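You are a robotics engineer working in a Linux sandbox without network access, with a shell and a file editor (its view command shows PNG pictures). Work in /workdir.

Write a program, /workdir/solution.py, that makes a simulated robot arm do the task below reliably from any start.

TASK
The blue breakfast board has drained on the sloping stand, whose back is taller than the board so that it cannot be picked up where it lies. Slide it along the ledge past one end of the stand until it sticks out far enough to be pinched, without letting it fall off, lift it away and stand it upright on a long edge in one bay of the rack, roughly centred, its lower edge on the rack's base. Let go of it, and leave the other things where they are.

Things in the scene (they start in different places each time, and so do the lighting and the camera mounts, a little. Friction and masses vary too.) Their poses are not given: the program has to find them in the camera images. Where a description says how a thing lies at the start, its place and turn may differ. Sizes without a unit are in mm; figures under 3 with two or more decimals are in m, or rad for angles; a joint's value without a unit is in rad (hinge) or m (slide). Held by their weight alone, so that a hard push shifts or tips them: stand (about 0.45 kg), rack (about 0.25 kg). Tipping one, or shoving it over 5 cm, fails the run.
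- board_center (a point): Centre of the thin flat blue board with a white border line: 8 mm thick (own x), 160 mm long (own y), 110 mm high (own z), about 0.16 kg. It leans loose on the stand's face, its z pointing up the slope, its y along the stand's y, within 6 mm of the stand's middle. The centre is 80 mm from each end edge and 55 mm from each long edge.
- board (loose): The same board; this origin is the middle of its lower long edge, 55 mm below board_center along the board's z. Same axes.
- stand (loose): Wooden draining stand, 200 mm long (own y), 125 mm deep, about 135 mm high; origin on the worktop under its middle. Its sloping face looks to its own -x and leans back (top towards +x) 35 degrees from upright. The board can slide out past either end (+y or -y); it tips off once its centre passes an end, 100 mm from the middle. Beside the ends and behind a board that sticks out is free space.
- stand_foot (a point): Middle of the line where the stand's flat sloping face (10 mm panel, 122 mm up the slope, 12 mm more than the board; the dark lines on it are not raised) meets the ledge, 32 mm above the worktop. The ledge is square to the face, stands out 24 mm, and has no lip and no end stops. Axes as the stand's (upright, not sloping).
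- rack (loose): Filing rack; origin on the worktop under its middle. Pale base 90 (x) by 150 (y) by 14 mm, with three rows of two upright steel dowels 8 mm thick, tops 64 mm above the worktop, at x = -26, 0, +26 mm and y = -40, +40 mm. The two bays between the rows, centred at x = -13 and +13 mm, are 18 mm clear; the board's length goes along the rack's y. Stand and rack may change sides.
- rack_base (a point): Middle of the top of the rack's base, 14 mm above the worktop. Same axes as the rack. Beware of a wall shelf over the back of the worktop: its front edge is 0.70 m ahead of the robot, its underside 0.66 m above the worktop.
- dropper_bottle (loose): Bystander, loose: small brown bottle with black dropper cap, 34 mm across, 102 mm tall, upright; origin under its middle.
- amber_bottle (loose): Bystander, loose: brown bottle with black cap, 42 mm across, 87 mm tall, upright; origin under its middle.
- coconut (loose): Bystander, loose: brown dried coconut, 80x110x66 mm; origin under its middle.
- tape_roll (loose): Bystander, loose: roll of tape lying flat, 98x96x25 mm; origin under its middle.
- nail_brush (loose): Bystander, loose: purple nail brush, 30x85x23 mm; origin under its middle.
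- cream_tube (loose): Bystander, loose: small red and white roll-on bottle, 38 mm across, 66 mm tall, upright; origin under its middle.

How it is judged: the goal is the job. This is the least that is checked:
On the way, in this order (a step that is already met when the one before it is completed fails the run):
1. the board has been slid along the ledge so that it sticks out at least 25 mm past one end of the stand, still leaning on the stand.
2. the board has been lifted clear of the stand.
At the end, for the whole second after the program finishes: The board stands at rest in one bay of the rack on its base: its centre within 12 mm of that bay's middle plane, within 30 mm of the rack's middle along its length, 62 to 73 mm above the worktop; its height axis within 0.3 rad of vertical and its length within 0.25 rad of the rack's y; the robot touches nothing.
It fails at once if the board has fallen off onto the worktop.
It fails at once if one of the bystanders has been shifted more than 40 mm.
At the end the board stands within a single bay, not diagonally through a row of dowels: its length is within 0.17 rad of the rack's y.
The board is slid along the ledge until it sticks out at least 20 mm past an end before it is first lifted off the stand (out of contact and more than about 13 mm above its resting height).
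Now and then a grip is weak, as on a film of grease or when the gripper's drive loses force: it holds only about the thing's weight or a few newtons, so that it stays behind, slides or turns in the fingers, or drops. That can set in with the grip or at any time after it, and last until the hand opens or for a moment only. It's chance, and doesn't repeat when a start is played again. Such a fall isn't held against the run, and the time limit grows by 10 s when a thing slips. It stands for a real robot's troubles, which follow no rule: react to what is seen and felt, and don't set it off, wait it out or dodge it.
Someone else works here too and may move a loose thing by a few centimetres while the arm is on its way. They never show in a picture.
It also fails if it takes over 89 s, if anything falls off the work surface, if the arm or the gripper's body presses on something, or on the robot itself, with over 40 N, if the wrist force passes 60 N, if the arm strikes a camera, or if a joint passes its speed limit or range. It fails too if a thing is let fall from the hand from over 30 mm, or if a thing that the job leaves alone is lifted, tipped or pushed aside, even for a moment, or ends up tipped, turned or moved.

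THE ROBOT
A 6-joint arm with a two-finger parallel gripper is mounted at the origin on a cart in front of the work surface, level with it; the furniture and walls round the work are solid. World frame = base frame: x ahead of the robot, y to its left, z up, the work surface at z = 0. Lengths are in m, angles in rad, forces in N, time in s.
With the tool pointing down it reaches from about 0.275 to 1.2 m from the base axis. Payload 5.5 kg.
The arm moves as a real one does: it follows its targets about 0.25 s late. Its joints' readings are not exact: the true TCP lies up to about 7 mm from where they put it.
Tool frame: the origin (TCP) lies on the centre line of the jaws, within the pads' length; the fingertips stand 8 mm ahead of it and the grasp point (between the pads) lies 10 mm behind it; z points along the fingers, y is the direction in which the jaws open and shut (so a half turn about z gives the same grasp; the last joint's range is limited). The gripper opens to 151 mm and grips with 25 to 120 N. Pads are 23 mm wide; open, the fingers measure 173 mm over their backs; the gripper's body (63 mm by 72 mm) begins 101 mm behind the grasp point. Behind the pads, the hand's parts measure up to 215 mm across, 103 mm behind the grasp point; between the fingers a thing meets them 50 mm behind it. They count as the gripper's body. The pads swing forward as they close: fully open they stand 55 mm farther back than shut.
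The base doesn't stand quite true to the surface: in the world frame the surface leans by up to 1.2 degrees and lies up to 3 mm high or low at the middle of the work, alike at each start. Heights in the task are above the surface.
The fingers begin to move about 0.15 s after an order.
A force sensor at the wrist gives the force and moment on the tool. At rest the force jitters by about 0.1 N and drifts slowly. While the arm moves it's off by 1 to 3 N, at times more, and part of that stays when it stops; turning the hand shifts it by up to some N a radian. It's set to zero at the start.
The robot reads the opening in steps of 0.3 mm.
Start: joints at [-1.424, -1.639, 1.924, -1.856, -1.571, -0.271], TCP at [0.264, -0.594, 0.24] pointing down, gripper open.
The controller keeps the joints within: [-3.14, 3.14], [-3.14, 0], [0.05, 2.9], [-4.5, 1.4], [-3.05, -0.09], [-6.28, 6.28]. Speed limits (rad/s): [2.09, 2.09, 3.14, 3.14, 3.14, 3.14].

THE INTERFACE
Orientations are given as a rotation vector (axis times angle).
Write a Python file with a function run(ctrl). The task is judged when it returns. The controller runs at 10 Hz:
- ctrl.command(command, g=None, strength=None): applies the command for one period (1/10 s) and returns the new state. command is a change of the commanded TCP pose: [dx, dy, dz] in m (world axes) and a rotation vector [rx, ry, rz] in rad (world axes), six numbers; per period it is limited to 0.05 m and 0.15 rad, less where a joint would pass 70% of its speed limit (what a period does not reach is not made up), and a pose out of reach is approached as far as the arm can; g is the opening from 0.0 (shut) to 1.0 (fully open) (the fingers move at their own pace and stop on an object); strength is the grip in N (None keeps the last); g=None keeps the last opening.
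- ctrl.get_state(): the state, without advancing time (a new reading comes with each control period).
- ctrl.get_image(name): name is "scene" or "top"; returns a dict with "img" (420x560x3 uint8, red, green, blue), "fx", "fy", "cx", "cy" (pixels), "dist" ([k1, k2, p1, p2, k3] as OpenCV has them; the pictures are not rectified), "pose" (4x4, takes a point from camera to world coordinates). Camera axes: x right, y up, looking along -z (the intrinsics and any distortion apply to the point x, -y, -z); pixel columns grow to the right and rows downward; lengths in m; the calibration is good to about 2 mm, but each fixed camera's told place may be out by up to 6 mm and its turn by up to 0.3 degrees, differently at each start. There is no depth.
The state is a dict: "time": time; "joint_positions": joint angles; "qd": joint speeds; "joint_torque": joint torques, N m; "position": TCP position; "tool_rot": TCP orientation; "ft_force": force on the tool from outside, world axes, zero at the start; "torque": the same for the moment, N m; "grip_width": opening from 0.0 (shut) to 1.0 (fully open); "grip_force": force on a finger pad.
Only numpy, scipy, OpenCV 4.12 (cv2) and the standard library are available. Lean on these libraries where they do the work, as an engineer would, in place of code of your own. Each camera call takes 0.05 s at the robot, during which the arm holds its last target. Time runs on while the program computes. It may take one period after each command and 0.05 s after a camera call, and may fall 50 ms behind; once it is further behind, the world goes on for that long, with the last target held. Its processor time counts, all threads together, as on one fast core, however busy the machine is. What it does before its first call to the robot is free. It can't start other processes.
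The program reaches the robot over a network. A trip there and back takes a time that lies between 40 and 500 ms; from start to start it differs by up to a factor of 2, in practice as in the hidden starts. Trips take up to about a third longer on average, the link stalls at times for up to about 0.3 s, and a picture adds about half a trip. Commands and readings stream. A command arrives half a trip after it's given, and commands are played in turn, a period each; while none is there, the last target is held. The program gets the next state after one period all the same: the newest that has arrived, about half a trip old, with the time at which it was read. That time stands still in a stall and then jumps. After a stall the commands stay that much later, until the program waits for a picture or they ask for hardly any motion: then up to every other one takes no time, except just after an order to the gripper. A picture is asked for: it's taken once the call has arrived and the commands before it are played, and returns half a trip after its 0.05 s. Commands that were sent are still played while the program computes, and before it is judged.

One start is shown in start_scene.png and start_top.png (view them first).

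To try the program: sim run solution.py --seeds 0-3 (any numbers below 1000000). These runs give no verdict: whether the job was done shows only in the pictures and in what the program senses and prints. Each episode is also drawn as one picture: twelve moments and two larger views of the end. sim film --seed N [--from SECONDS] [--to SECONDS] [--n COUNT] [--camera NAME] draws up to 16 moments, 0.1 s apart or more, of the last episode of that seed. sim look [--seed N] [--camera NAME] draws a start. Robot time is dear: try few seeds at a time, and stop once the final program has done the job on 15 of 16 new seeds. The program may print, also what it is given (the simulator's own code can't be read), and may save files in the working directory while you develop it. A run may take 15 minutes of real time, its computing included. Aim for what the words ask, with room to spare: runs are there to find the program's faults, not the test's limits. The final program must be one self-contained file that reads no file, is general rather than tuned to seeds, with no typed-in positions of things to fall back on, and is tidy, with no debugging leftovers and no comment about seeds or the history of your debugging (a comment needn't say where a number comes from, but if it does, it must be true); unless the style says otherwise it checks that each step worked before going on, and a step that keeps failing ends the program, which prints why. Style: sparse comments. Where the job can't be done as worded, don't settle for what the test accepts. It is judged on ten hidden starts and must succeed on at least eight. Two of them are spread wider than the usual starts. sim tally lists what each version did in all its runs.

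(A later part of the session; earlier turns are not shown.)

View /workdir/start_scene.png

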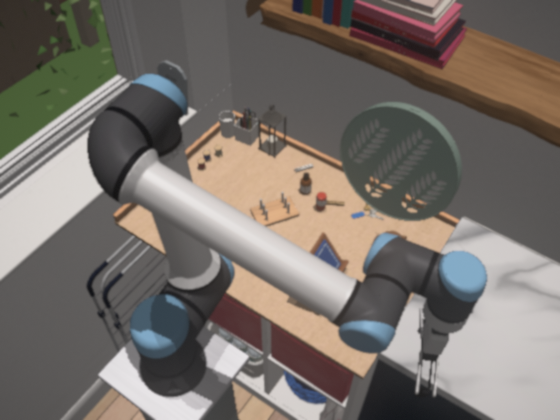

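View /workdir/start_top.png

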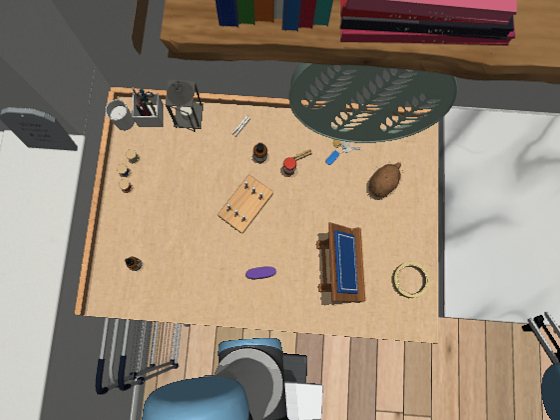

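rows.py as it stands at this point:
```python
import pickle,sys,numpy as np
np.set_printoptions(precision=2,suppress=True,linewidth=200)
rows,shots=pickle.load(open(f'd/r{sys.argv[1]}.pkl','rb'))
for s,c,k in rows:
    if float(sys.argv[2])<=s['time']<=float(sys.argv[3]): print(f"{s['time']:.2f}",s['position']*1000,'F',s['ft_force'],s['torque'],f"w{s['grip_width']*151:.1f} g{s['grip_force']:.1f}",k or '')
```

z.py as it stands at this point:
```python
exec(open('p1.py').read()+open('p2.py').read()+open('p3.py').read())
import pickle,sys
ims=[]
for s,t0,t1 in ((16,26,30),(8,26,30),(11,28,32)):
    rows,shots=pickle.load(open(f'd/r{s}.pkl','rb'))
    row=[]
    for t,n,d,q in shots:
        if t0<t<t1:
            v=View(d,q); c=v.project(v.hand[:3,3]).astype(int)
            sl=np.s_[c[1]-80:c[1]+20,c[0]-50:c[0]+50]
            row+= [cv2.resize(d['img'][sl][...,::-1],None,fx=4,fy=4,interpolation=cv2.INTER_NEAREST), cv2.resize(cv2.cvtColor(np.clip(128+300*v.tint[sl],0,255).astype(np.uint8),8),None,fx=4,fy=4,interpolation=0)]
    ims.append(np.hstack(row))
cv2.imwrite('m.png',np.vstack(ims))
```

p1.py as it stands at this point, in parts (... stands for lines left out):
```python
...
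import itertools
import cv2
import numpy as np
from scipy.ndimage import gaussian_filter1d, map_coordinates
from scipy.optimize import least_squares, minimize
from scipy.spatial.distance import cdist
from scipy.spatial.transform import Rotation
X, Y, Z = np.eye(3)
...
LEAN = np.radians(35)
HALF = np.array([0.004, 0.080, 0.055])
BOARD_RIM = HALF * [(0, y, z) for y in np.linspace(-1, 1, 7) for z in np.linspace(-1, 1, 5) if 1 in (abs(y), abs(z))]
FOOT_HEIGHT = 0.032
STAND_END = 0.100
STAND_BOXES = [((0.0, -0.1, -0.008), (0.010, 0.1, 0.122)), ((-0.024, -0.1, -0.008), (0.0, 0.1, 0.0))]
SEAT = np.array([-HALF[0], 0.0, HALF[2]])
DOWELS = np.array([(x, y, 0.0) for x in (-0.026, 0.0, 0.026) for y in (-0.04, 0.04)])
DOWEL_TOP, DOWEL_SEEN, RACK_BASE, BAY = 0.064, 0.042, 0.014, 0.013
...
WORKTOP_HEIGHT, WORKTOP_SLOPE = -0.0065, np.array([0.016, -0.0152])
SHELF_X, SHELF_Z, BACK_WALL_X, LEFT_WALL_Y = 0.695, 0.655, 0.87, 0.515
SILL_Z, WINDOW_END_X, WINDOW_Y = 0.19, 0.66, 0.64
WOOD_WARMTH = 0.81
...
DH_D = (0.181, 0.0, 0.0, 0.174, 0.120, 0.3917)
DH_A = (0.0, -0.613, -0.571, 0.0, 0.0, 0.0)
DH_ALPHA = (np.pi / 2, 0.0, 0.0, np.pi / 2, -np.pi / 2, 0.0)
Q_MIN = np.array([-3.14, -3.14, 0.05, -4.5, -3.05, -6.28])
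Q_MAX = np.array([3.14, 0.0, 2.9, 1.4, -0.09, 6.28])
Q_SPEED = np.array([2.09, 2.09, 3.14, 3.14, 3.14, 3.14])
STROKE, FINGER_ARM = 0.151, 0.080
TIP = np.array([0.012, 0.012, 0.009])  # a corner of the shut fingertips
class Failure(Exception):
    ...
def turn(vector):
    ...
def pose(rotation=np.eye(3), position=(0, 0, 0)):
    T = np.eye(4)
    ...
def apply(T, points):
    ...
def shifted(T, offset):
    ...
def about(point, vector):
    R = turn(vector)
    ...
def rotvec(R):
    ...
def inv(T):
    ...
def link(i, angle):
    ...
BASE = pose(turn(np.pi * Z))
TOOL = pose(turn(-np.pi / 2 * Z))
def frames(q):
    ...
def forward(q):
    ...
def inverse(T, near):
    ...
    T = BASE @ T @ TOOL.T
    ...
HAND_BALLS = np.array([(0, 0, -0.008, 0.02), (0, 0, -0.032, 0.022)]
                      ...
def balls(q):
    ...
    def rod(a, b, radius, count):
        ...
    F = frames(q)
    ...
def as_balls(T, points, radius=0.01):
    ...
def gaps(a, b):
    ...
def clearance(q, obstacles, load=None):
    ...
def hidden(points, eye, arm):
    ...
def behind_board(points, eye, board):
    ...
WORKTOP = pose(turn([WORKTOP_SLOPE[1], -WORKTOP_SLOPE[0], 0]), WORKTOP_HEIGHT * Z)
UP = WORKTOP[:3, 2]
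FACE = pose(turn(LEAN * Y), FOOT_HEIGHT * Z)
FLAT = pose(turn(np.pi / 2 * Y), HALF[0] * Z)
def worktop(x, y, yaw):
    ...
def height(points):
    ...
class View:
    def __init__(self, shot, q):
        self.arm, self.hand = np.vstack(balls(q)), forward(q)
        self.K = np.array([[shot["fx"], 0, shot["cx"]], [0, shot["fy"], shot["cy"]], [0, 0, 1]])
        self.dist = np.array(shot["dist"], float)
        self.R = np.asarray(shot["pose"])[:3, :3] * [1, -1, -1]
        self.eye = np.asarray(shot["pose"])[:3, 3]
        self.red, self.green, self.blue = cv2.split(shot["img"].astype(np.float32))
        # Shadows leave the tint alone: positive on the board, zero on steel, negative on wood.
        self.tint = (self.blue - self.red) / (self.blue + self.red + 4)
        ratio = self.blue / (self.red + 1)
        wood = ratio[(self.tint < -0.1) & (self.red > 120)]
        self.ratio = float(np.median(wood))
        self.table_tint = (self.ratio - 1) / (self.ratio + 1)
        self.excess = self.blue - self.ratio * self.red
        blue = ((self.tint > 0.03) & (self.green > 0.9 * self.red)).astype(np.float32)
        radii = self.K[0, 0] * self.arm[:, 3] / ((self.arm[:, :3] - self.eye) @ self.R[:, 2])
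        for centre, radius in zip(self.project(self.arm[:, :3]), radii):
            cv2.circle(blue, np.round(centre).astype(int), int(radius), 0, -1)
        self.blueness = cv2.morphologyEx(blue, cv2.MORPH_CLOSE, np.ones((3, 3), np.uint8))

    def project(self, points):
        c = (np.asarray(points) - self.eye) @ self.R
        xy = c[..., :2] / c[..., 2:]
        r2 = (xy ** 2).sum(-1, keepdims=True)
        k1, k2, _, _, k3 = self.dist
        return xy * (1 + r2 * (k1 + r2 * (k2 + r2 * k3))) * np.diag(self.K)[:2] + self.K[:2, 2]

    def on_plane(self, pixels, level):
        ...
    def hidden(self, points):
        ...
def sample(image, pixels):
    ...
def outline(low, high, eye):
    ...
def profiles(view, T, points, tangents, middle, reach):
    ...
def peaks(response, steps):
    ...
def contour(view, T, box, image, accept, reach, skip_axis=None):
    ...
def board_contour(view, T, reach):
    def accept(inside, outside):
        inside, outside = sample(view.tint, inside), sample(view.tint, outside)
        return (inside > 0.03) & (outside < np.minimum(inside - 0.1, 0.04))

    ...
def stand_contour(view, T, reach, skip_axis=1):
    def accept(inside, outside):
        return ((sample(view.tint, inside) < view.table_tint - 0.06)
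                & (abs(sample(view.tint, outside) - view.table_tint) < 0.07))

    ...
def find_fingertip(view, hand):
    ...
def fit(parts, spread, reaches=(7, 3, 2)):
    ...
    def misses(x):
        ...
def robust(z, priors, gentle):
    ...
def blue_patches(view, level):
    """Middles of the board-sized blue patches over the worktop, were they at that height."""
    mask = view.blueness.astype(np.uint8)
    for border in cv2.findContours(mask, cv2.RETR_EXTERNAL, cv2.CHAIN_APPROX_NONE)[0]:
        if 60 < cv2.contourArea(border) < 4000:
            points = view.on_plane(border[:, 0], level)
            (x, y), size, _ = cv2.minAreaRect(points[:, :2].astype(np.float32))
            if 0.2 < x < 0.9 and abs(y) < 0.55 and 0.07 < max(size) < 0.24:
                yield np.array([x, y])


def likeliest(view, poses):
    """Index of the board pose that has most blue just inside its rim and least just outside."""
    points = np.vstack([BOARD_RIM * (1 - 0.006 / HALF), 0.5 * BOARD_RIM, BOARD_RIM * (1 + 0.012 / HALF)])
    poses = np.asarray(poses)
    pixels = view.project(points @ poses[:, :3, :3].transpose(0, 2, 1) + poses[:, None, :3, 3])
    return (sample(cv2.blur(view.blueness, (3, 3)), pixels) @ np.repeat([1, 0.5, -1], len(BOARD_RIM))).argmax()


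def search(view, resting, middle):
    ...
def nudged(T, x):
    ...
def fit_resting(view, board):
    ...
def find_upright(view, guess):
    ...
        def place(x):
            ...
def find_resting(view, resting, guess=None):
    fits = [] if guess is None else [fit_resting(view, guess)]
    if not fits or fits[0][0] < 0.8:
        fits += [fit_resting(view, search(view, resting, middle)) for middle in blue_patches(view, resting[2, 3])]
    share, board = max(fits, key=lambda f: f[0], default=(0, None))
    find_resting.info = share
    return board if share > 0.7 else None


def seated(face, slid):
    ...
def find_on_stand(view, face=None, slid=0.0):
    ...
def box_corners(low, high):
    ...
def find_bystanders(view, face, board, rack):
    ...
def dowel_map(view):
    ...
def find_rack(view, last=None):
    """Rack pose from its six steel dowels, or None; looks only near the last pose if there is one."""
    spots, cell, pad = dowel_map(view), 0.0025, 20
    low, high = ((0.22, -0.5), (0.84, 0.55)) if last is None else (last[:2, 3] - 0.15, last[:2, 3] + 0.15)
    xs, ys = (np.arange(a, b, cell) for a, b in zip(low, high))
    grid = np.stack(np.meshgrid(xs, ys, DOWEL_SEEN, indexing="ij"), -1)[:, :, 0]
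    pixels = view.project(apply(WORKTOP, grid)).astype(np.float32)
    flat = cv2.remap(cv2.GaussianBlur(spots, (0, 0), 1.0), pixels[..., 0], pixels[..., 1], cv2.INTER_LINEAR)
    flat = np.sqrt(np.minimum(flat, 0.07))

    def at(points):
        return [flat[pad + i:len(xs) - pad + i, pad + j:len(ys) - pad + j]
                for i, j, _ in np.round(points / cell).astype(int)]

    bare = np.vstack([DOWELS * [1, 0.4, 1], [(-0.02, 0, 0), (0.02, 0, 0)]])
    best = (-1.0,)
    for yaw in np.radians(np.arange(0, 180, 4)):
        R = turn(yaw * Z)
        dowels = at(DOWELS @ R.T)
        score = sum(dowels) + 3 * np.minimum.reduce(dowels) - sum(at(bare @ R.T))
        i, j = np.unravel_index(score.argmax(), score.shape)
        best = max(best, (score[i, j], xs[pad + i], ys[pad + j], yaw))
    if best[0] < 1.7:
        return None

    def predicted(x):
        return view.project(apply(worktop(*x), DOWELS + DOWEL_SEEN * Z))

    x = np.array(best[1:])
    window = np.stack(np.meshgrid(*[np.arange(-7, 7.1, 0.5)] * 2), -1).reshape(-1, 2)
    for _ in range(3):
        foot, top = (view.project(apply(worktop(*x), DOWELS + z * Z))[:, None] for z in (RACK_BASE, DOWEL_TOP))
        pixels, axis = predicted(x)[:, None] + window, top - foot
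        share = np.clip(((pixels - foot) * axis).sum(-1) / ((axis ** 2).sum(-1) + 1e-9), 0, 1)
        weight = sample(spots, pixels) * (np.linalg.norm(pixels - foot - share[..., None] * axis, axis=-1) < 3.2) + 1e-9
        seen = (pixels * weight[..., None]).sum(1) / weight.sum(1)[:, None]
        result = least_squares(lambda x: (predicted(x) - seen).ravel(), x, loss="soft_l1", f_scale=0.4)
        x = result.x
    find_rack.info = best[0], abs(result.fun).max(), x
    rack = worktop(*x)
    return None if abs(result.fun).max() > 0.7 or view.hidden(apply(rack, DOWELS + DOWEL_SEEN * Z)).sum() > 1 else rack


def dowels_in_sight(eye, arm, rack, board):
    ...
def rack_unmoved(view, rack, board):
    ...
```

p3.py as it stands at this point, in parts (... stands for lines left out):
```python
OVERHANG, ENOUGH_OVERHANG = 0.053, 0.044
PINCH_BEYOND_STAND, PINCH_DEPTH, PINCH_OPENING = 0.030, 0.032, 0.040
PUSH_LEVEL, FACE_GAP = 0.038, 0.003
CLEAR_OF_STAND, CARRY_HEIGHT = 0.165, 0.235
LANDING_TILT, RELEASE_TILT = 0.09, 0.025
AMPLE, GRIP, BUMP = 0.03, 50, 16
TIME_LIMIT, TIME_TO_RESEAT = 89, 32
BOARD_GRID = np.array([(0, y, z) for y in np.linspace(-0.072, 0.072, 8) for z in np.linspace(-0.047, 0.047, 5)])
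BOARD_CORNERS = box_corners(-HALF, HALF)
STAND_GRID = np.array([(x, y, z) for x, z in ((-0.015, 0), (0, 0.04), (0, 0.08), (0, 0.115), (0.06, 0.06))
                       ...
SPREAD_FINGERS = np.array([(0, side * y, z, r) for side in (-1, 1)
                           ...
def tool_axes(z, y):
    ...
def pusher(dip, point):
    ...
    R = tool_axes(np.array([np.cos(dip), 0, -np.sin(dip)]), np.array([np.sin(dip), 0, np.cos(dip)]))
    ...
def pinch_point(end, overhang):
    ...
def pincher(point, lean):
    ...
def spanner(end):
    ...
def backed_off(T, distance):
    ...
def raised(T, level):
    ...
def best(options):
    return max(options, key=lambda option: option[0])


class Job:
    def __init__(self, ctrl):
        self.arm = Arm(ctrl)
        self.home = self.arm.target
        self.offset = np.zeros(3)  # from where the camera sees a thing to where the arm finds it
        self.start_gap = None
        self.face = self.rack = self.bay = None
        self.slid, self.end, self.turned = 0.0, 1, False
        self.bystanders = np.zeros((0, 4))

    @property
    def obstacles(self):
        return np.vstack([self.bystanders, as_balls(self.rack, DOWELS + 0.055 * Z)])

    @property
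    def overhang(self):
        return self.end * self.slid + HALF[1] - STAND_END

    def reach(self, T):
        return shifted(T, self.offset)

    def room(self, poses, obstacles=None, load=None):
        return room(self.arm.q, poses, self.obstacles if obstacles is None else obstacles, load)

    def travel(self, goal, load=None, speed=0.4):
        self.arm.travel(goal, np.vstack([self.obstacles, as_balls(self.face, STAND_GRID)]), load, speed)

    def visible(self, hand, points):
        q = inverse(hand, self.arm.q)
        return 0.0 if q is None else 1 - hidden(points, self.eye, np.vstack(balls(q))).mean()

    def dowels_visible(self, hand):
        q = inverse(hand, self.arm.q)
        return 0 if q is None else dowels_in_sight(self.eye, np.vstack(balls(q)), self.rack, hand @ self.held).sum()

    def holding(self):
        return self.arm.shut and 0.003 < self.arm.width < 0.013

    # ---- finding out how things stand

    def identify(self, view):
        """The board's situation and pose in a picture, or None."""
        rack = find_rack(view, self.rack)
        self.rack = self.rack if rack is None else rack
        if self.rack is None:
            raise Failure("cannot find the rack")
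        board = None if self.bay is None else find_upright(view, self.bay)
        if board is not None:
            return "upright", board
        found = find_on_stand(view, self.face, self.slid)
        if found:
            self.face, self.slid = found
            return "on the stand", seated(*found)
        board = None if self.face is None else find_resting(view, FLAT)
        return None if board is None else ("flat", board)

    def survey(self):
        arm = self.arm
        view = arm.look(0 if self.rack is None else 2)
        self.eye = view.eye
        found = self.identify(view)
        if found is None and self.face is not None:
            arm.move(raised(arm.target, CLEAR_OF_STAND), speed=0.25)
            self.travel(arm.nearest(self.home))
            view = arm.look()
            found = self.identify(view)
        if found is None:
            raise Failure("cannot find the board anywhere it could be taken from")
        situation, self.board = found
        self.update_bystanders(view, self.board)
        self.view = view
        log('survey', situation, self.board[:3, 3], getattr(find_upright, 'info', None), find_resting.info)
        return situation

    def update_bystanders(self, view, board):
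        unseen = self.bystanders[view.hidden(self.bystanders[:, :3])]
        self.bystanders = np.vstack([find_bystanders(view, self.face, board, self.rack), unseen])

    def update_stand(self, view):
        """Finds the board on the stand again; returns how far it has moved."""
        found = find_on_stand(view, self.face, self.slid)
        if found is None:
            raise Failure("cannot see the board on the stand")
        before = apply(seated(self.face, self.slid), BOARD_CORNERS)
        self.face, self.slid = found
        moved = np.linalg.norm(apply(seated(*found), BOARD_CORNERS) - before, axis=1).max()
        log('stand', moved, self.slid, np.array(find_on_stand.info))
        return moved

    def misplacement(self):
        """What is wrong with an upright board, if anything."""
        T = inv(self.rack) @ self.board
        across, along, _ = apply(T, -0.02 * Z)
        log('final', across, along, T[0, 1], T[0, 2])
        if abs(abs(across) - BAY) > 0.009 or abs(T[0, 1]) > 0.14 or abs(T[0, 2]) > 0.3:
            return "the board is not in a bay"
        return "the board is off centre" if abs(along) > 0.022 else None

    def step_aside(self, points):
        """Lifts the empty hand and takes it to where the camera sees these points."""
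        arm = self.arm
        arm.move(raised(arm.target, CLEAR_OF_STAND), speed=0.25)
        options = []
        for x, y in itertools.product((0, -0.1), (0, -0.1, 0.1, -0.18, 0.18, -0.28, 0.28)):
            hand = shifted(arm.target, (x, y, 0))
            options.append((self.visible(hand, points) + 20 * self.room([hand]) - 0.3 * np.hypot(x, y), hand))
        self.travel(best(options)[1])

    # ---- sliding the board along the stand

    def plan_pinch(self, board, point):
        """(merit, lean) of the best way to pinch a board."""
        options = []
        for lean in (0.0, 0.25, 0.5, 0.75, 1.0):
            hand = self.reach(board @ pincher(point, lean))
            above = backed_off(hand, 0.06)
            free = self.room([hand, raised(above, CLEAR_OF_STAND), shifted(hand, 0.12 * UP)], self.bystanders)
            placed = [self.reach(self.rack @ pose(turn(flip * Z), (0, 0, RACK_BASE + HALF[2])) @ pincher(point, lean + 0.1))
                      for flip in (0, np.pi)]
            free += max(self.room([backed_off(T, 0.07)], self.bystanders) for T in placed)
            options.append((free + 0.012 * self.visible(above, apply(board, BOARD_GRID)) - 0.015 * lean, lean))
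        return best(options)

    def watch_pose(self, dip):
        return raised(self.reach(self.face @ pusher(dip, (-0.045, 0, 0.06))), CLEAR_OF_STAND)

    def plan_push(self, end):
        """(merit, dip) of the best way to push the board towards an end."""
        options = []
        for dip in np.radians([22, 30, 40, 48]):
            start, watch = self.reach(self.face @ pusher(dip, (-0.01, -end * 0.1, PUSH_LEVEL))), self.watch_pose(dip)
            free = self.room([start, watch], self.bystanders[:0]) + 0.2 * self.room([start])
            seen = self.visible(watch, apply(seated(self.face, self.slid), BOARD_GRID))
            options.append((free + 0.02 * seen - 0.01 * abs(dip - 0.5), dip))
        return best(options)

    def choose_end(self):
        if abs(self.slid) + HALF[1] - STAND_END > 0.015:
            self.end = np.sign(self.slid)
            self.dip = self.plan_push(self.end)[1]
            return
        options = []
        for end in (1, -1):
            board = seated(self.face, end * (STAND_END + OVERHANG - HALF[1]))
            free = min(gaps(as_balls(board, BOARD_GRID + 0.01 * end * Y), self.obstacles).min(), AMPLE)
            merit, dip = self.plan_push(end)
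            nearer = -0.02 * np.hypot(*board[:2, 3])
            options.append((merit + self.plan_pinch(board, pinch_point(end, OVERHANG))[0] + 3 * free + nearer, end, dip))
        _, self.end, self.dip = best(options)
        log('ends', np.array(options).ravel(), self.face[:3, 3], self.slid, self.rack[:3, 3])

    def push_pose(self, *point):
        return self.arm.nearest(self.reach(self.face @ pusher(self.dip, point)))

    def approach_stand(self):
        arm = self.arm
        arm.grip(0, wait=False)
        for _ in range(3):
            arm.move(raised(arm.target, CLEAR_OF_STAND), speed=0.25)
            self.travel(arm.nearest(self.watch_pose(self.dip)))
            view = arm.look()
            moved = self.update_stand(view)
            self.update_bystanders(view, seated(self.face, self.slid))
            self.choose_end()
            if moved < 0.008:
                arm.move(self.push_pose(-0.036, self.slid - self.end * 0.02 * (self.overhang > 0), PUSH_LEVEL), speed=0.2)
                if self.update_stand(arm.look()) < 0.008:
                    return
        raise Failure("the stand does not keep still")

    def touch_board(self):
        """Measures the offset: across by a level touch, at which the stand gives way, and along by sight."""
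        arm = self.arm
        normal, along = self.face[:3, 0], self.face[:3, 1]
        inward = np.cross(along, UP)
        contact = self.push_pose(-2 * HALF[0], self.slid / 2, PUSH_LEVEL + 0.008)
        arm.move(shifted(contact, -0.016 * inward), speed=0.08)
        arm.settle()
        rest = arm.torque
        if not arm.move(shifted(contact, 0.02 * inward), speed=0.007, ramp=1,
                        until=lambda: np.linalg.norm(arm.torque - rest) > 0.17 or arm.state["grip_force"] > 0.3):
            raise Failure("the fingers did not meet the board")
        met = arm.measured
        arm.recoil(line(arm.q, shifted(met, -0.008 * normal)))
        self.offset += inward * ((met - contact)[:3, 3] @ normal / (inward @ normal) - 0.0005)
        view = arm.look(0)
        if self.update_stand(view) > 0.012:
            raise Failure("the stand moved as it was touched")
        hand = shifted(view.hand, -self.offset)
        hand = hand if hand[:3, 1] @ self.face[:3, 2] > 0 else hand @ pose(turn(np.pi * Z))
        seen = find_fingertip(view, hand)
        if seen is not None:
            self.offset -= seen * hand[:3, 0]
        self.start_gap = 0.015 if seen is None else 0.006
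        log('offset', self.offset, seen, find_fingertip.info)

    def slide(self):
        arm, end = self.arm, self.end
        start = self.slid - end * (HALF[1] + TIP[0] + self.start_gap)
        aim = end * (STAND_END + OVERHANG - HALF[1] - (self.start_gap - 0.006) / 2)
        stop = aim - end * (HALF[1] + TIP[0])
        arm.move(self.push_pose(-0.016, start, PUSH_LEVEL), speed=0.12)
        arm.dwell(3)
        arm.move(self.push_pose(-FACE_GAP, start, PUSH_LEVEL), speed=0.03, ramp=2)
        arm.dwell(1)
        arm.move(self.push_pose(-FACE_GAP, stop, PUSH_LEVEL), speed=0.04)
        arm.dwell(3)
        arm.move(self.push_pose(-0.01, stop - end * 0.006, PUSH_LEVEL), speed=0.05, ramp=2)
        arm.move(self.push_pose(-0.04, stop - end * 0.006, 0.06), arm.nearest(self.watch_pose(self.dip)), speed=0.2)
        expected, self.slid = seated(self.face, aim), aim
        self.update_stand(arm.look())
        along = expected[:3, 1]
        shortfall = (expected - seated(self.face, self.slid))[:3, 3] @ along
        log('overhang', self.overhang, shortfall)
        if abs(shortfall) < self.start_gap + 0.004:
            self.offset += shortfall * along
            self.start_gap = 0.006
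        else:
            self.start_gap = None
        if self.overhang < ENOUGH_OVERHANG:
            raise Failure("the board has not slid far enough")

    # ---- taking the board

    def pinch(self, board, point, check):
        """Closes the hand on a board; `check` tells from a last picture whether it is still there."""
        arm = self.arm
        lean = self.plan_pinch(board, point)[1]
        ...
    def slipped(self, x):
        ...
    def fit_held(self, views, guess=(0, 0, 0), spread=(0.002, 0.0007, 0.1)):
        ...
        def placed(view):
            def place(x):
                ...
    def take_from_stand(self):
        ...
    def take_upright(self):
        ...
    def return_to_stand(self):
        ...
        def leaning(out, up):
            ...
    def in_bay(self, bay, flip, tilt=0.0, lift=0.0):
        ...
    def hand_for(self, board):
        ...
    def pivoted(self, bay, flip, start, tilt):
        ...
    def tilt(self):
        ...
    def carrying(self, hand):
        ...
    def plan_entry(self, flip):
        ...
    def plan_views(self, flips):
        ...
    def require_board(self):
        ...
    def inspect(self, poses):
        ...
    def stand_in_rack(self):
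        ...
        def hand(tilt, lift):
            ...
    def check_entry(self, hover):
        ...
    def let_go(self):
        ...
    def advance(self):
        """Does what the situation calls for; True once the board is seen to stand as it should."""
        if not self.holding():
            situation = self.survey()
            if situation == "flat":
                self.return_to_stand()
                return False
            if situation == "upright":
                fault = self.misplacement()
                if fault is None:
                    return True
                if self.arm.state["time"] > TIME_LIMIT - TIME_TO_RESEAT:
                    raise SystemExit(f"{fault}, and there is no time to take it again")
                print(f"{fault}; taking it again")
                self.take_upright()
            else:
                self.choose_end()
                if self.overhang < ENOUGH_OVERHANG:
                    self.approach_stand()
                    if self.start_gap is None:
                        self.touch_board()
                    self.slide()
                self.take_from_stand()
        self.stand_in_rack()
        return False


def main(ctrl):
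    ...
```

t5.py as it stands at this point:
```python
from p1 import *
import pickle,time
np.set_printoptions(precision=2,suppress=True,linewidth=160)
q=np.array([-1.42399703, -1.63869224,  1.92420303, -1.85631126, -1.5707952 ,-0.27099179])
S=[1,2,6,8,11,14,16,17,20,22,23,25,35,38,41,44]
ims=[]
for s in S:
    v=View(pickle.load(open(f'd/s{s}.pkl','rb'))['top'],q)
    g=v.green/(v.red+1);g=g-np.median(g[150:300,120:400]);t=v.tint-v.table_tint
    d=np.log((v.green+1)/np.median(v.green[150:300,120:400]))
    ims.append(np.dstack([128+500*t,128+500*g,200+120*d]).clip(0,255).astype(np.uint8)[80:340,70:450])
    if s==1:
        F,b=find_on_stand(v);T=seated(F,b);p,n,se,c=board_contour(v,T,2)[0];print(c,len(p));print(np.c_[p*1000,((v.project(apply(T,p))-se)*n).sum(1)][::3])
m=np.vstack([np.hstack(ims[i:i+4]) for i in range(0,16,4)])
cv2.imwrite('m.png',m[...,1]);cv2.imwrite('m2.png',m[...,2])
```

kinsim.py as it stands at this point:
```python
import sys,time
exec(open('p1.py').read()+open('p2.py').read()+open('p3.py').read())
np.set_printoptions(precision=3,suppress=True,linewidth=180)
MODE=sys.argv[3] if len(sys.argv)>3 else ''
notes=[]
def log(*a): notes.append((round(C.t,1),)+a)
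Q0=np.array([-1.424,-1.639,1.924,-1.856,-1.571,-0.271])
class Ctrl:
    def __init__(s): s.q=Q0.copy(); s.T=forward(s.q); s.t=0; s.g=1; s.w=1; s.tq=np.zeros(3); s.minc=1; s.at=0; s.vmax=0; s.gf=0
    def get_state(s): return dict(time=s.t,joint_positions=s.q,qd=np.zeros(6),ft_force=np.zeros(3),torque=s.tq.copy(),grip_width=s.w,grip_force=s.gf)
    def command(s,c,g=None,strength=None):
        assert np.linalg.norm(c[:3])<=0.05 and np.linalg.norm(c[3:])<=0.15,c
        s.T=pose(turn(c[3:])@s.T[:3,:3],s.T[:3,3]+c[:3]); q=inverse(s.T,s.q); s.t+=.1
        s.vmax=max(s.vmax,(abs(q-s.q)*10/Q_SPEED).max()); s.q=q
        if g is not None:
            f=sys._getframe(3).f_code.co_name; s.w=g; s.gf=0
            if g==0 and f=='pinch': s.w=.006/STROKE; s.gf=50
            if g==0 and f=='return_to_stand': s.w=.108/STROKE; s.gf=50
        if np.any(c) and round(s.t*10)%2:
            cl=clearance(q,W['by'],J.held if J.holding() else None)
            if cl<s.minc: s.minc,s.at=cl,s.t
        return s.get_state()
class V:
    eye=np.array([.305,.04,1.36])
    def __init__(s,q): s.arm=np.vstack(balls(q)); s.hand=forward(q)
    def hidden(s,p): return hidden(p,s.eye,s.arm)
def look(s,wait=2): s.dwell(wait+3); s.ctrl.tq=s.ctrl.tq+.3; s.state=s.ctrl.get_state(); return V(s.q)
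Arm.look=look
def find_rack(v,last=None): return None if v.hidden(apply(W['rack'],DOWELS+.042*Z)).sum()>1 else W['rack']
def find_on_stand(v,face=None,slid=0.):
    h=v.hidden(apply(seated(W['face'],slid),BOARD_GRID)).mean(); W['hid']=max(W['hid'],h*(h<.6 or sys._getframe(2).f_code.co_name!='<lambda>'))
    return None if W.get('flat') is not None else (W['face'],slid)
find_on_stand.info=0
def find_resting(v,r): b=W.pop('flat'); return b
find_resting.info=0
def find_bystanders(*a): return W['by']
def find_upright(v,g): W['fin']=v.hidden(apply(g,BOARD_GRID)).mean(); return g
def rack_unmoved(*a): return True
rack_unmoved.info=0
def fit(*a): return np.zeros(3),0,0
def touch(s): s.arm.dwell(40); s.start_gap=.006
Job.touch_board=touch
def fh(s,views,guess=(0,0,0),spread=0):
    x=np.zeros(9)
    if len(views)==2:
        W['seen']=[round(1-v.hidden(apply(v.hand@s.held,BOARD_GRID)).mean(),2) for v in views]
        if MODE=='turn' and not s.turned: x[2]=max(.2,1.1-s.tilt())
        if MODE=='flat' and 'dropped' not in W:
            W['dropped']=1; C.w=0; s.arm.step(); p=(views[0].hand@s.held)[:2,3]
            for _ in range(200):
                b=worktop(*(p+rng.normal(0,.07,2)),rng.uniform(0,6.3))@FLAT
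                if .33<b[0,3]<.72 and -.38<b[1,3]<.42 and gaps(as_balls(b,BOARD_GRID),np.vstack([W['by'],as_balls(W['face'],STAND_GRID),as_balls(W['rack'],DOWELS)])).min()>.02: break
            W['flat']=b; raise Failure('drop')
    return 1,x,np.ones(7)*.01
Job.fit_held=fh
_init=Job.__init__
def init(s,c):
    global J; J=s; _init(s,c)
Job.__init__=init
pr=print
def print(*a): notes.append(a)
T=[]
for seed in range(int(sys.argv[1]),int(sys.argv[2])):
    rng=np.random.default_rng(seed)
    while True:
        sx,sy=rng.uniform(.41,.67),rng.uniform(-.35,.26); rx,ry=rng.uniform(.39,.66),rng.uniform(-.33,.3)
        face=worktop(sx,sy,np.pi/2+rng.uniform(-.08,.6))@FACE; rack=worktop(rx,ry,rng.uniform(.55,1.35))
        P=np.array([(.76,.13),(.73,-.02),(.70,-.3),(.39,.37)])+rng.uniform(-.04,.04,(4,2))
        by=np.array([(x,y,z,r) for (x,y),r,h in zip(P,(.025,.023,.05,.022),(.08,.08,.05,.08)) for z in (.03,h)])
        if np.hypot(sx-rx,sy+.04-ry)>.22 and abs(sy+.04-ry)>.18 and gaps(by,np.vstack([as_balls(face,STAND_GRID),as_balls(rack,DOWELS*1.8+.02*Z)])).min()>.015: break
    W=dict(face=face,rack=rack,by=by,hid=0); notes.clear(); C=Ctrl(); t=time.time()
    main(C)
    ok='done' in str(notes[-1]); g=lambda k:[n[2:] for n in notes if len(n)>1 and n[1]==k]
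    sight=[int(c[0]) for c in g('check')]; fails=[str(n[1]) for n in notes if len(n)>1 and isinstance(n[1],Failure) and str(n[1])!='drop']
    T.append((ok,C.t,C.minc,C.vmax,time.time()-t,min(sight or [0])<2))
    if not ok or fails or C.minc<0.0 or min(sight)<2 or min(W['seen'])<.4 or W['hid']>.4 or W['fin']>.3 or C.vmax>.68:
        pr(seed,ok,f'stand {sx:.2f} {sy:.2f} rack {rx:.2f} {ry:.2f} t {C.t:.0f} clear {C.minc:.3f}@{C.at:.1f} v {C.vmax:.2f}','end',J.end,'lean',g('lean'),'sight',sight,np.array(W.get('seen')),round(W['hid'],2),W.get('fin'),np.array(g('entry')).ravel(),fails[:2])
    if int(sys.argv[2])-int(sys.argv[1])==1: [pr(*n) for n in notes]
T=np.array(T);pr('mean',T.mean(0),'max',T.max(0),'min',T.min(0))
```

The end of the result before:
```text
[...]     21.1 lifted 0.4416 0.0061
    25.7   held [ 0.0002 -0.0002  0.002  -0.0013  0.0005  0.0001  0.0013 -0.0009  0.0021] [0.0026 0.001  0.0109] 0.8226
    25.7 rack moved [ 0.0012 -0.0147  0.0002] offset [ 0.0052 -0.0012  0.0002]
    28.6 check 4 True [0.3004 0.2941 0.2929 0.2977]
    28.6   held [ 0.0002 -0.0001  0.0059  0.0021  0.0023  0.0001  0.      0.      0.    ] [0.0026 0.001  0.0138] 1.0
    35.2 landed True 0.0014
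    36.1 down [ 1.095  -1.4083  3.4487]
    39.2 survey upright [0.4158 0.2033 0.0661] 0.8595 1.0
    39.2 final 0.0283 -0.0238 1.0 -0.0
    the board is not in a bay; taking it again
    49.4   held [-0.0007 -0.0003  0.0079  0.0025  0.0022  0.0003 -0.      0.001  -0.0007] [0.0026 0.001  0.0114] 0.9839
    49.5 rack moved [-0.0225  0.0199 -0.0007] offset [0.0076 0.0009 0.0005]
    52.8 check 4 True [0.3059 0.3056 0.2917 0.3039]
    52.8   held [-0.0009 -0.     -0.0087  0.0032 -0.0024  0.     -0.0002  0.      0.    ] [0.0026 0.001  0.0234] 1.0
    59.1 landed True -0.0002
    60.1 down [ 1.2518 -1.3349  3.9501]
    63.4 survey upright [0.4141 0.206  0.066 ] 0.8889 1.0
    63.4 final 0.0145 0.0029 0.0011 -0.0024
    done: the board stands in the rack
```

```bash
cd /workdir; python3 rows.py 23 12.6 14.4; cat > z.py <<'E'
exec(open('p1.py').read()+open('p2.py').read()+open('p3.py').read())
import pickle,sys
ims=[]
for s,t0,t1,c0 in ((20,26,28.5,None),(20,28.5,30,None),(35,43,45,(.62,-.2,.07)),(35,27.5,29,None),(23,11,12,None),(41,38,40,(.41,.2,.07))):
    rows,shots=pickle.load(open(f'd/r{s}.pkl','rb'))
    for t,n,d,q in shots:
        if t0<t<t1:
            v=View(d,q); c=v.project(v.hand[:3,3] if c0 is None else c0).astype(int)+([0,-25] if c0 is None else 0)
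            sl=np.s_[c[1]-50:c[1]+50,c[0]-50:c[0]+50]
            ims.append(np.hstack([cv2.resize(d['img'][sl][...,::-1],None,fx=4,fy=4,interpolation=cv2.INTER_NEAREST), cv2.resize(cv2.cvtColor(np.clip(128+300*v.tint[sl],0,255).astype(np.uint8),8),None,fx=4,fy=4,interpolation=0)]))
            print(s,t,v.table_tint,np.percentile(v.tint[sl],[80,90,95,98]));break
cv2.imwrite('m.png',np.vstack([np.hstack(ims[i:i+2]) for i in (0,2,4)]))
E
python3 z.py; sim film --seed 23 --from 12 --to 15 --n 6 --camera top
```

View /workdir/m.png

```text
12.68 [689.22 133.98  80.31] F [-0.13 -1.04 -0.2 ] [-1.29 -0.12  0.01] w-0.0 g0.0 
12.77 [698.8  134.61  79.84] F [-0.47 -0.36  1.19] [-1.28 -0.15 -0.03] w-0.0 g0.0 
12.78 [700.39 134.69  79.72] F [-0.62 -0.65  0.97] [-1.29 -0.16 -0.02] w-0.0 g0.0 
13.00 [714.51 135.7   78.65] F [-0.23  0.68  0.44] [-1.28 -0.16 -0.03] w-0.0 g0.0 
13.08 [716.77 135.87  78.48] F [-0.38  1.04 -0.27] [-1.3  -0.14 -0.01] w-0.0 g0.0 
13.20 [718.34 136.05  78.32] F [-0.8   0.78  0.31] [-1.3  -0.12 -0.01] w-0.0 g0.0 
13.28 [718.86 136.26  78.19] F [-0.62  0.45  0.35] [-1.31 -0.11  0.  ] w-0.0 g0.0 
13.38 [719.19 136.99  77.63] F [-0.83  0.46  0.35] [-1.29 -0.1   0.01] w-0.0 g0.0 
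13.49 [719.27 138.61  76.48] F [-0.65 -0.09  0.22] [-1.29 -0.09  0.  ] w-0.0 g0.0 
13.60 [719.2  140.5   75.06] F [-0.12  0.24 -0.34] [-1.3  -0.09 -0.  ] w-0.0 g0.0 
13.70 [719.08 142.45  73.66] F [-0.47  0.62 -0.83] [-1.28 -0.09  0.  ] w-0.0 g0.0 
13.77 [719.08 143.58  72.87] F [-0.99 -1.32  4.68] [-1.03  0.19  0.11] w0.0 g2.3 
13.88 [719.48 145.08  72.36] F [-1.81 -3.14 13.02] [-0.08  0.75  0.33] w0.0 g4.8 
13.99 [719.55 145.73  72.23] F [-0.6  -3.76 15.57] [0.04 0.35 0.13] w0.0 g6.0 
14.03 [719.43 145.8   72.23] F [ 0.6  -3.98 15.5 ] [-0.02 -0.16 -0.1 ] w0.0 g6.1 
14.18 [716.49 146.01  71.34] F [1.15 0.39 3.4 ] [-1.02 -0.6  -0.25] w0.0 g1.4 
14.22 [715.15 145.98  71.18] F [ 1.14 -0.44  3.8 ] [-1.   -0.65 -0.27] w0.0 g1.5 
14.39 [710.06 145.66  71.04] F [ 0.39 -0.54  3.92] [-0.95 -0.51 -0.21] w0.0 g1.7 
20 27.8917 -0.2055749344243082 [-0.06315789 -0.00763359  0.00729927  0.03076923]
20 29.5917 -0.20547943236926758 [-0.18831168 -0.06040268 -0.03937008  0.01287777]
35 44.0583 -0.21135645229981656 [-0.20481928 -0.2        -0.19025627  0.17161395]
35 28.45 -0.21194028621634506 [-0.19277108 -0.06748466 -0.04424779  0.01223291]
23 11.4917 -0.23529410032252562 [0.02336656 0.45833334 0.52808988 0.55813956]
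41 39.2167 -0.20945947041899693 [-0.1791453   0.22923589  0.24255319  0.48275861]
picture: /workdir/pics/part_0_23.png
```

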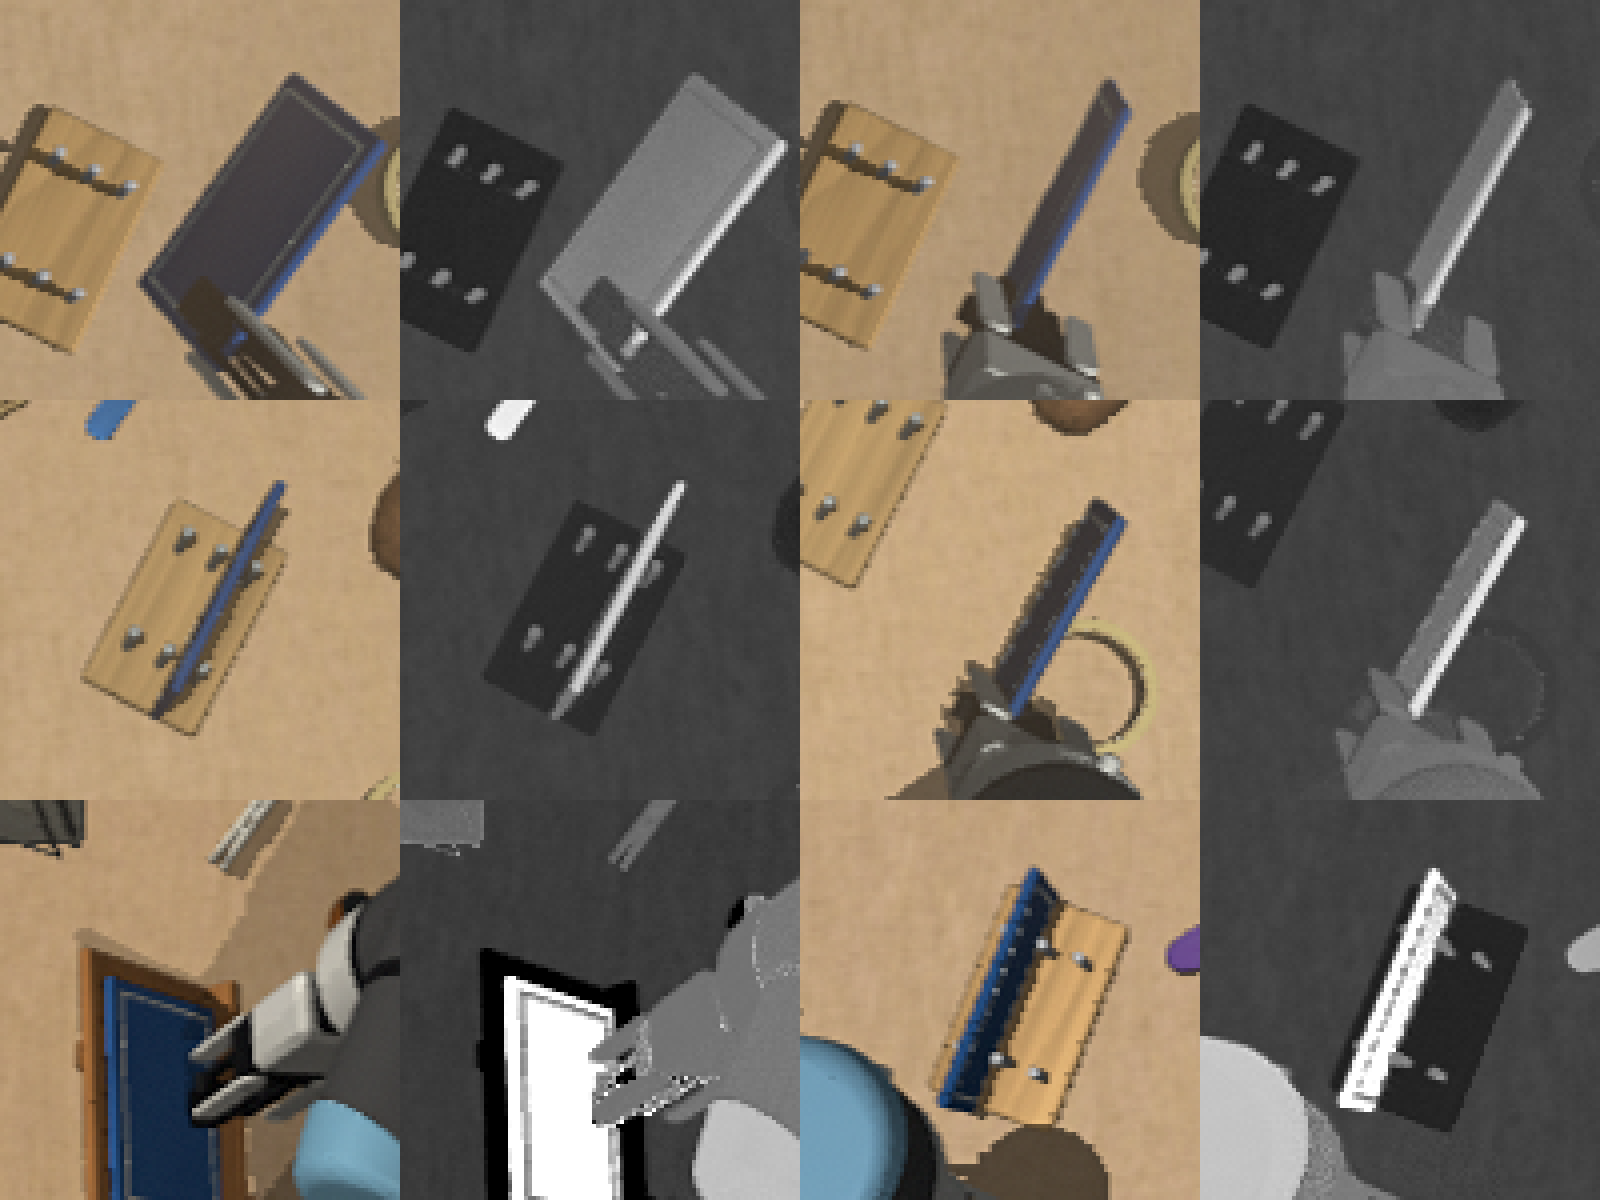

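```bash
cd /workdir; python3 - <<'E'
s=open('p1.py').read()
s=s.replace("return (inside > 0.03) & (outside < np.minimum(inside - 0.1, 0.04))","return (inside > view.table_tint + 0.08) & (outside < np.minimum(inside - 0.06, 0.04))")
a=s.index("        blue = ((self.tint > 0.03)"); b=s.index("    def project(")
s=s[:a]+'''        free = (self.green > 0.85 * self.red).astype(np.uint8)
        radii = self.K[0, 0] * self.arm[:, 3] / ((self.arm[:, :3] - self.eye) @ self.R[:, 2])
        for centre, radius in zip(self.project(self.arm[:, :3]), radii):
            cv2.circle(free, np.round(centre).astype(int), int(radius), 0, -1)
        # Haze on the lens can make a shaded side of the board dark grey.
        grey = (self.tint > self.table_tint + 0.1) & (self.red < 0.55 * np.median(self.red[wood]))
        self.board_masks = [cv2.morphologyEx(free & mask, cv2.MORPH_CLOSE, np.ones((3, 3), np.uint8))
                            for mask in (self.tint > 0.03, grey | (self.tint > 0.03))]

'''+s[b:]
s=s.replace('''        ratio = self.blue / (self.red + 1)
        wood = ratio[(self.tint < -0.1) & (self.red > 120)]
        self.ratio = float(np.median(wood))
        self.table_tint = (self.ratio - 1) / (self.ratio + 1)
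        self.excess = self.blue - self.ratio * self.red
''','''        wood = (self.tint < -0.1) & (self.red > 120)
        self.table_tint = float(np.median(self.tint[wood]))
        self.excess = self.blue - self.red * (1 + self.table_tint) / (1 - self.table_tint)
''')
s=s.replace('''    mask = view.blueness.astype(np.uint8)
    for border in cv2.findContours(mask, cv2.RETR_EXTERNAL, cv2.CHAIN_APPROX_NONE)[0]:
''','''    for border in itertools.chain(*(cv2.findContours(mask, cv2.RETR_EXTERNAL, cv2.CHAIN_APPROX_NONE)[0]
                                    for mask in view.board_masks)):
''')
s=s.replace("cv2.blur(view.blueness, (3, 3))","cv2.blur(np.float32(sum(view.board_masks)), (3, 3))")
s=s.replace('''    if not fits or fits[0][0] < 0.8:
        fits += [fit_resting(view, search(view, resting, middle)) for middle in blue_patches(view, resting[2, 3])]
''','''    for middle in blue_patches(view, resting[2, 3]):
        if fits and fits[-1][0] > 0.85:
            break
        fits.append(fit_resting(view, search(view, resting, middle)))
''')
s=s.replace('''        return ((sample(view.tint, inside) < view.table_tint - 0.06)
''','''        return ((sample(view.excess, inside) < sample(view.excess, outside) - 6)
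''')
s=s.replace('''    for yaw in np.radians(np.arange(0, 180, 4)):
''','''    yaws = np.arange(0, np.pi, 0.07) if last is None else np.arctan2(last[1, 0], last[0, 0]) + np.arange(-7, 8) * 0.07
    for yaw in yaws:
''')
open('p1.py','w').write(s)

s=open('p3.py').read()
a=s.index('    def slide(self):'); b=s.index('    # ---- taking the board')
s=s[:a]+'''    def beside_board(self, depth, slid, gap=0.0):
        """Hand pose with the fingertips `gap` behind the trailing end of a board slid so far."""
        return self.push_pose(-depth, slid - self.end * (HALF[1] + TIP[0] + gap), PUSH_LEVEL)

    def get_behind_board(self):
        arm = self.arm
        roomy = self.room([self.beside_board(FACE_GAP, self.slid, 0.016)], self.bystanders) > 0.005
        for gap in np.array([0, 0.008, 0.016]) + (0.016 if roomy else 0.006):
            arm.move(self.beside_board(0.016, self.slid, gap), speed=0.12)
            arm.dwell(3)
            pressing = arm.pressing(-self.face[:3, 0], 3)
            arm.move(self.beside_board(FACE_GAP, self.slid, gap), speed=0.025, ramp=2, until=pressing)
            if not pressing():
                arm.settle()
            if not pressing():
                return
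            arm.recoil(line(arm.q, self.beside_board(0.016, self.slid, gap)))
            self.update_stand(arm.look(0))
        raise Failure("the fingers cannot get behind the board")

    def slide(self):
        """Pushes in stages; where the board then lies gives the offset along the ledge."""
        arm, end = self.arm, self.end
        self.get_behind_board()
        for overhang in (OVERHANG - 0.022, OVERHANG, OVERHANG, OVERHANG):
            if self.overhang > overhang - 0.005:
                continue
            before, aim = self.slid, end * (STAND_END + overhang - HALF[1])
            arm.move(self.beside_board(FACE_GAP, aim), speed=0.045)
            expected, self.slid = seated(self.face, aim), aim
            self.update_stand(arm.look(4))
            shortfall = (expected - seated(self.face, self.slid))[:3, 3] @ expected[:3, 1]
            log('overhang', self.overhang, shortfall)
            if abs(shortfall) > 0.024 or end * (self.slid - before) < 0.001:
                break
            self.offset += shortfall * expected[:3, 1]
        normal, along = self.face[:3, 0], self.face[:3, 1]
        arm.shift(-0.008 * normal - 0.005 * end * along, speed=0.05, ramp=2)
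        arm.shift(-0.025 * normal + 0.03 * UP, speed=0.2, ramp=2)
        if self.overhang < ENOUGH_OVERHANG:
            self.touched = False
            raise Failure("the board has not slid far enough")

'''+s[b:]
s=s.replace("        self.start_gap = None\n        self.face","        self.touched = False\n        self.face")
s=s.replace("        self.start_gap = 0.015 if seen is None else 0.006\n","        self.touched = True\n")
s=s.replace("if self.start_gap is None:","if not self.touched:")
s=s.replace('''            seen = self.visible(watch, apply(seated(self.face, self.slid), BOARD_GRID))
''','''            pushing = self.reach(self.face @ pusher(dip, (0, -end * 0.03, PUSH_LEVEL)))
            seen = min(self.visible(hand, apply(seated(self.face, slid), BOARD_GRID))
                       for hand, slid in ((watch, self.slid), (pushing, end * 0.06)))
''').replace("np.radians([22, 30, 40, 48])","np.radians([14, 22, 30, 40, 48])").replace("free + 0.02 * seen - 0.01 * abs(dip - 0.5)","free + 0.04 * min(seen, 0.85) - 0.01 * abs(dip - 0.5)")
s=s.replace('''        rack = find_rack(view, self.rack)
        self.rack = self.rack if rack is None else rack
        if self.rack is None:
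            raise Failure("cannot find the rack")
        board = None if self.bay is None else find_upright(view, self.bay)
''','''        board = None if self.bay is None else find_upright(view, self.bay)
        if board is None or not rack_unmoved(view, self.rack, board):
            rack = find_rack(view, self.rack)
            self.rack = self.rack if rack is None else rack
        if self.rack is None:
            raise Failure("cannot find the rack")
''')
open('p3.py','w').write(s)
E
sed -i 's/s.start_gap=.006/s.touched=True/' kinsim.py
cat > t8.py <<'E'
exec(open('p1.py').read()+open('p2.py').read()+open('p3.py').read())
import pickle,time
np.set_printoptions(precision=3,suppress=True,linewidth=160)
q=np.array([-1.42399703, -1.63869224,  1.92420303, -1.85631126, -1.5707952 ,-0.27099179])
for s in [1,2,6,8,11,14,16,17,20,22,23,25,35,38,41,44]:
    d=pickle.load(open(f'd/s{s}.pkl','rb'))['top']; out=[]
    for veil,gain in ((0,1),(.25,1),(.4,1),(0,.6)):
        e=dict(d); e['img']=(gain*((1-veil)*d['img']+veil*np.array([200,168,130]))).astype(np.uint8); v=View(e,q)
        t=time.time(); f=find_on_stand(v); r=find_rack(v); t=time.time()-t
        if veil==0 and gain==1: f0,r0=f,r
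        out.append(f"{'NOSTAND' if f is None else np.r_[np.linalg.norm((f[0]-f0[0])[:3,3])*1000,find_on_stand.info].round(1)} {'NORACK' if r is None else round(np.linalg.norm((r-r0)[:3,3])*1000,1)} {find_rack.info[0]:.1f} {t:.1f}s")
    print(s,' | '.join(out))
rows,shots=pickle.load(open('d/r35.pkl','rb')); R=find_rack(View(*shots[1][2:]))
v=View(*[s for s in shots if 38<s[0]][0][2:])
for b in (BAY,-BAY): print(find_upright(v,R@pose(position=(b,0,.069))) is not None,find_upright.info)
E
python3 t8.py; export OMP_NUM_THREADS=1; for i in 0 1 2 3; do python3 kinsim.py $((i*40)) $((i*40+40)) > k$i.txt 2>&1 & done; wait; cat k?.txt
```

```text
1 [0. 1. 1.] 0.0 2.4 0.3s | [0. 1. 1.] 0.4 2.4 0.3s | [0. 1. 1.] 0.6 2.4 0.3s | [0. 1. 1.] 0.0 2.4 0.2s
2 [0. 1. 1.] 0.0 2.4 0.3s | [0. 1. 1.] 0.3 2.4 0.2s | [0.3 1.  1. ] 0.5 2.4 0.1s | [0. 1. 1.] 0.0 2.4 0.2s
6 [0.  1.  0.9] 0.0 2.4 0.3s | [0.1 1.  1. ] 0.9 2.4 0.2s | NOSTAND 1.5 2.0 0.1s | NOSTAND 0.0 2.4 0.1s
8 [0.  1.  0.9] 0.0 2.3 0.2s | [0.1 1.  0.9] 0.7 2.4 0.2s | [0.2 1.  1. ] 1.2 2.4 0.2s | [0.  1.  0.9] 0.0 2.3 0.2s
11 [0. 1. 1.] 0.0 2.4 0.2s | [0. 1. 1.] 0.4 2.4 0.2s | [0. 1. 1.] 0.6 2.4 0.2s | NOSTAND 0.0 2.4 0.2s
14 [0. 1. 1.] 0.0 2.4 0.2s | [0. 1. 1.] 0.3 2.4 0.2s | [0. 1. 1.] 0.6 2.4 0.2s | [0. 1. 1.] 0.0 2.4 0.2s
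16 [0. 1. 1.] 0.0 2.3 0.2s | [0. 1. 1.] 0.8 2.4 0.2s | [0. 1. 1.] 1.3 2.3 0.2s | [0. 1. 1.] 0.0 2.3 0.2s
17 [0. 1. 1.] 0.0 2.4 0.2s | [0. 1. 1.] 0.4 2.3 0.2s | NOSTAND 0.7 2.2 0.1s | NOSTAND 0.0 2.4 0.2s
20 [0. 1. 1.] 0.0 2.4 0.2s | [0. 1. 1.] 0.3 2.4 0.2s | NOSTAND 0.6 2.1 0.2s | NOSTAND 0.0 2.4 0.3s
22 [0. 1. 1.] 0.0 2.3 0.2s | [0. 1. 1.] 0.6 2.4 0.2s | [0. 1. 1.] 0.9 2.3 0.2s | [0. 1. 1.] 0.1 2.3 0.3s
23 [0. 1. 1.] 0.0 2.4 0.3s | [0. 1. 1.] 0.2 2.4 0.3s | [0.3 1.  1. ] 0.5 2.4 0.3s | [0. 1. 1.] 0.0 2.4 0.3s
25 [0. 1. 1.] 0.0 2.4 0.3s | [0. 1. 1.] 0.4 2.4 0.2s | NOSTAND 0.7 2.2 0.1s | [0. 1. 1.] 0.0 2.4 0.3s
35 [0. 1. 1.] 0.0 2.4 0.3s | [0. 1. 1.] 0.5 2.4 0.3s | NOSTAND 0.9 2.2 0.2s | NOSTAND 0.0 2.4 0.3s
38 [0. 1. 1.] 0.0 2.4 0.4s | [0. 1. 1.] 0.4 2.3 0.3s | NOSTAND 0.7 2.0 0.3s | [0. 1. 1.] 0.0 2.4 0.3s
41 [0. 1. 1.] 0.0 2.4 0.3s | [0. 1. 1.] 0.4 2.4 0.3s | NOSTAND 0.7 2.4 0.2s | [0.1 1.  1. ] 0.0 2.4 0.3s
44 [0. 1. 1.] 0.0 2.4 0.4s | [0. 1. 1.] 0.3 2.4 0.3s | [0. 1. 1.] 0.5 2.4 0.3s | NOSTAND 0.0 2.4 0.5s
21 True stand 0.63 0.08 rack 0.45 -0.21 t 39 clear -0.002@10.3 v 0.50 end 1 lean [(0.0,)] sight [4] [0.8  0.68] 0.2 0.0 [-0.013  0.     0.09   0.09 ] []
mean [ 1.    39.6    0.043  0.513  1.007  0.   ] max [ 1.    40.7    0.089  0.548  1.421  0.   ] min [ 1.    38.5   -0.002  0.428  0.655  0.   ]
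44 True stand 0.44 -0.19 rack 0.50 0.28 t 38 clear 0.071@19.5 v 0.49 end 1 lean [(0.0,)] sight [1] [0.85 0.78] 0.05 0.0 [-0.013  0.     0.09   0.09 ] []
mean [ 1.    39.65   0.039  0.522  1.084  0.025] max [ 1.    41.2    0.09   0.548  1.624  1.   ] min [ 1.    38.2    0.002  0.423  0.6    0.   ]
112 True stand 0.67 0.25 rack 0.60 -0.17 t 40 clear 0.016@10.3 v 0.54 end 1 lean [(0.0,)] sight [4] [0.85 0.68] 0.5 0.0 [-0.013  0.     0.09   0.09 ] []
mean [ 1.    39.64   0.038  0.522  0.895  0.   ] max [ 1.    40.8    0.077  0.549  1.376  0.   ] min [ 1.    37.9    0.004  0.403  0.604  0.   ]
147 True stand 0.67 0.26 rack 0.51 -0.09 t 40 clear 0.013@10.3 v 0.44 end 1 lean [(0.0,)] sight [4] [0.8  0.72] 0.48 0.0 [-0.013  0.     0.09   0.09 ] []
mean [ 1.    39.565  0.037  0.503  1.025  0.   ] max [ 1.    40.7    0.086  0.55   1.538  0.   ] min [ 1.    38.3    0.006  0.407  0.59   0.   ]
numpy/_core/fromnumeric.py:3860: RuntimeWarning: Mean of empty slice.
  return _methods._mean(a, axis=axis, dtype=dtype,
numpy/_core/_methods.py:144: RuntimeWarning: invalid value encountered in divide
  ret = ret.dtype.type(ret / rcount)
Traceback (most recent call last):
  File "/workdir/t8.py", line 15, in <module>
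    for b in (BAY,-BAY): print(find_upright(v,R@pose(position=(b,0,.069))) is not None,find_upright.info)
                                              ~^~~~~~~~~~~~~~~~~~~~~~~~~~
ValueError: matmul: Input operand 0 does not have enough dimensions (has 0, gufunc core with signature (n?,k),(k,m?)->(n?,m?) requires 1)
```

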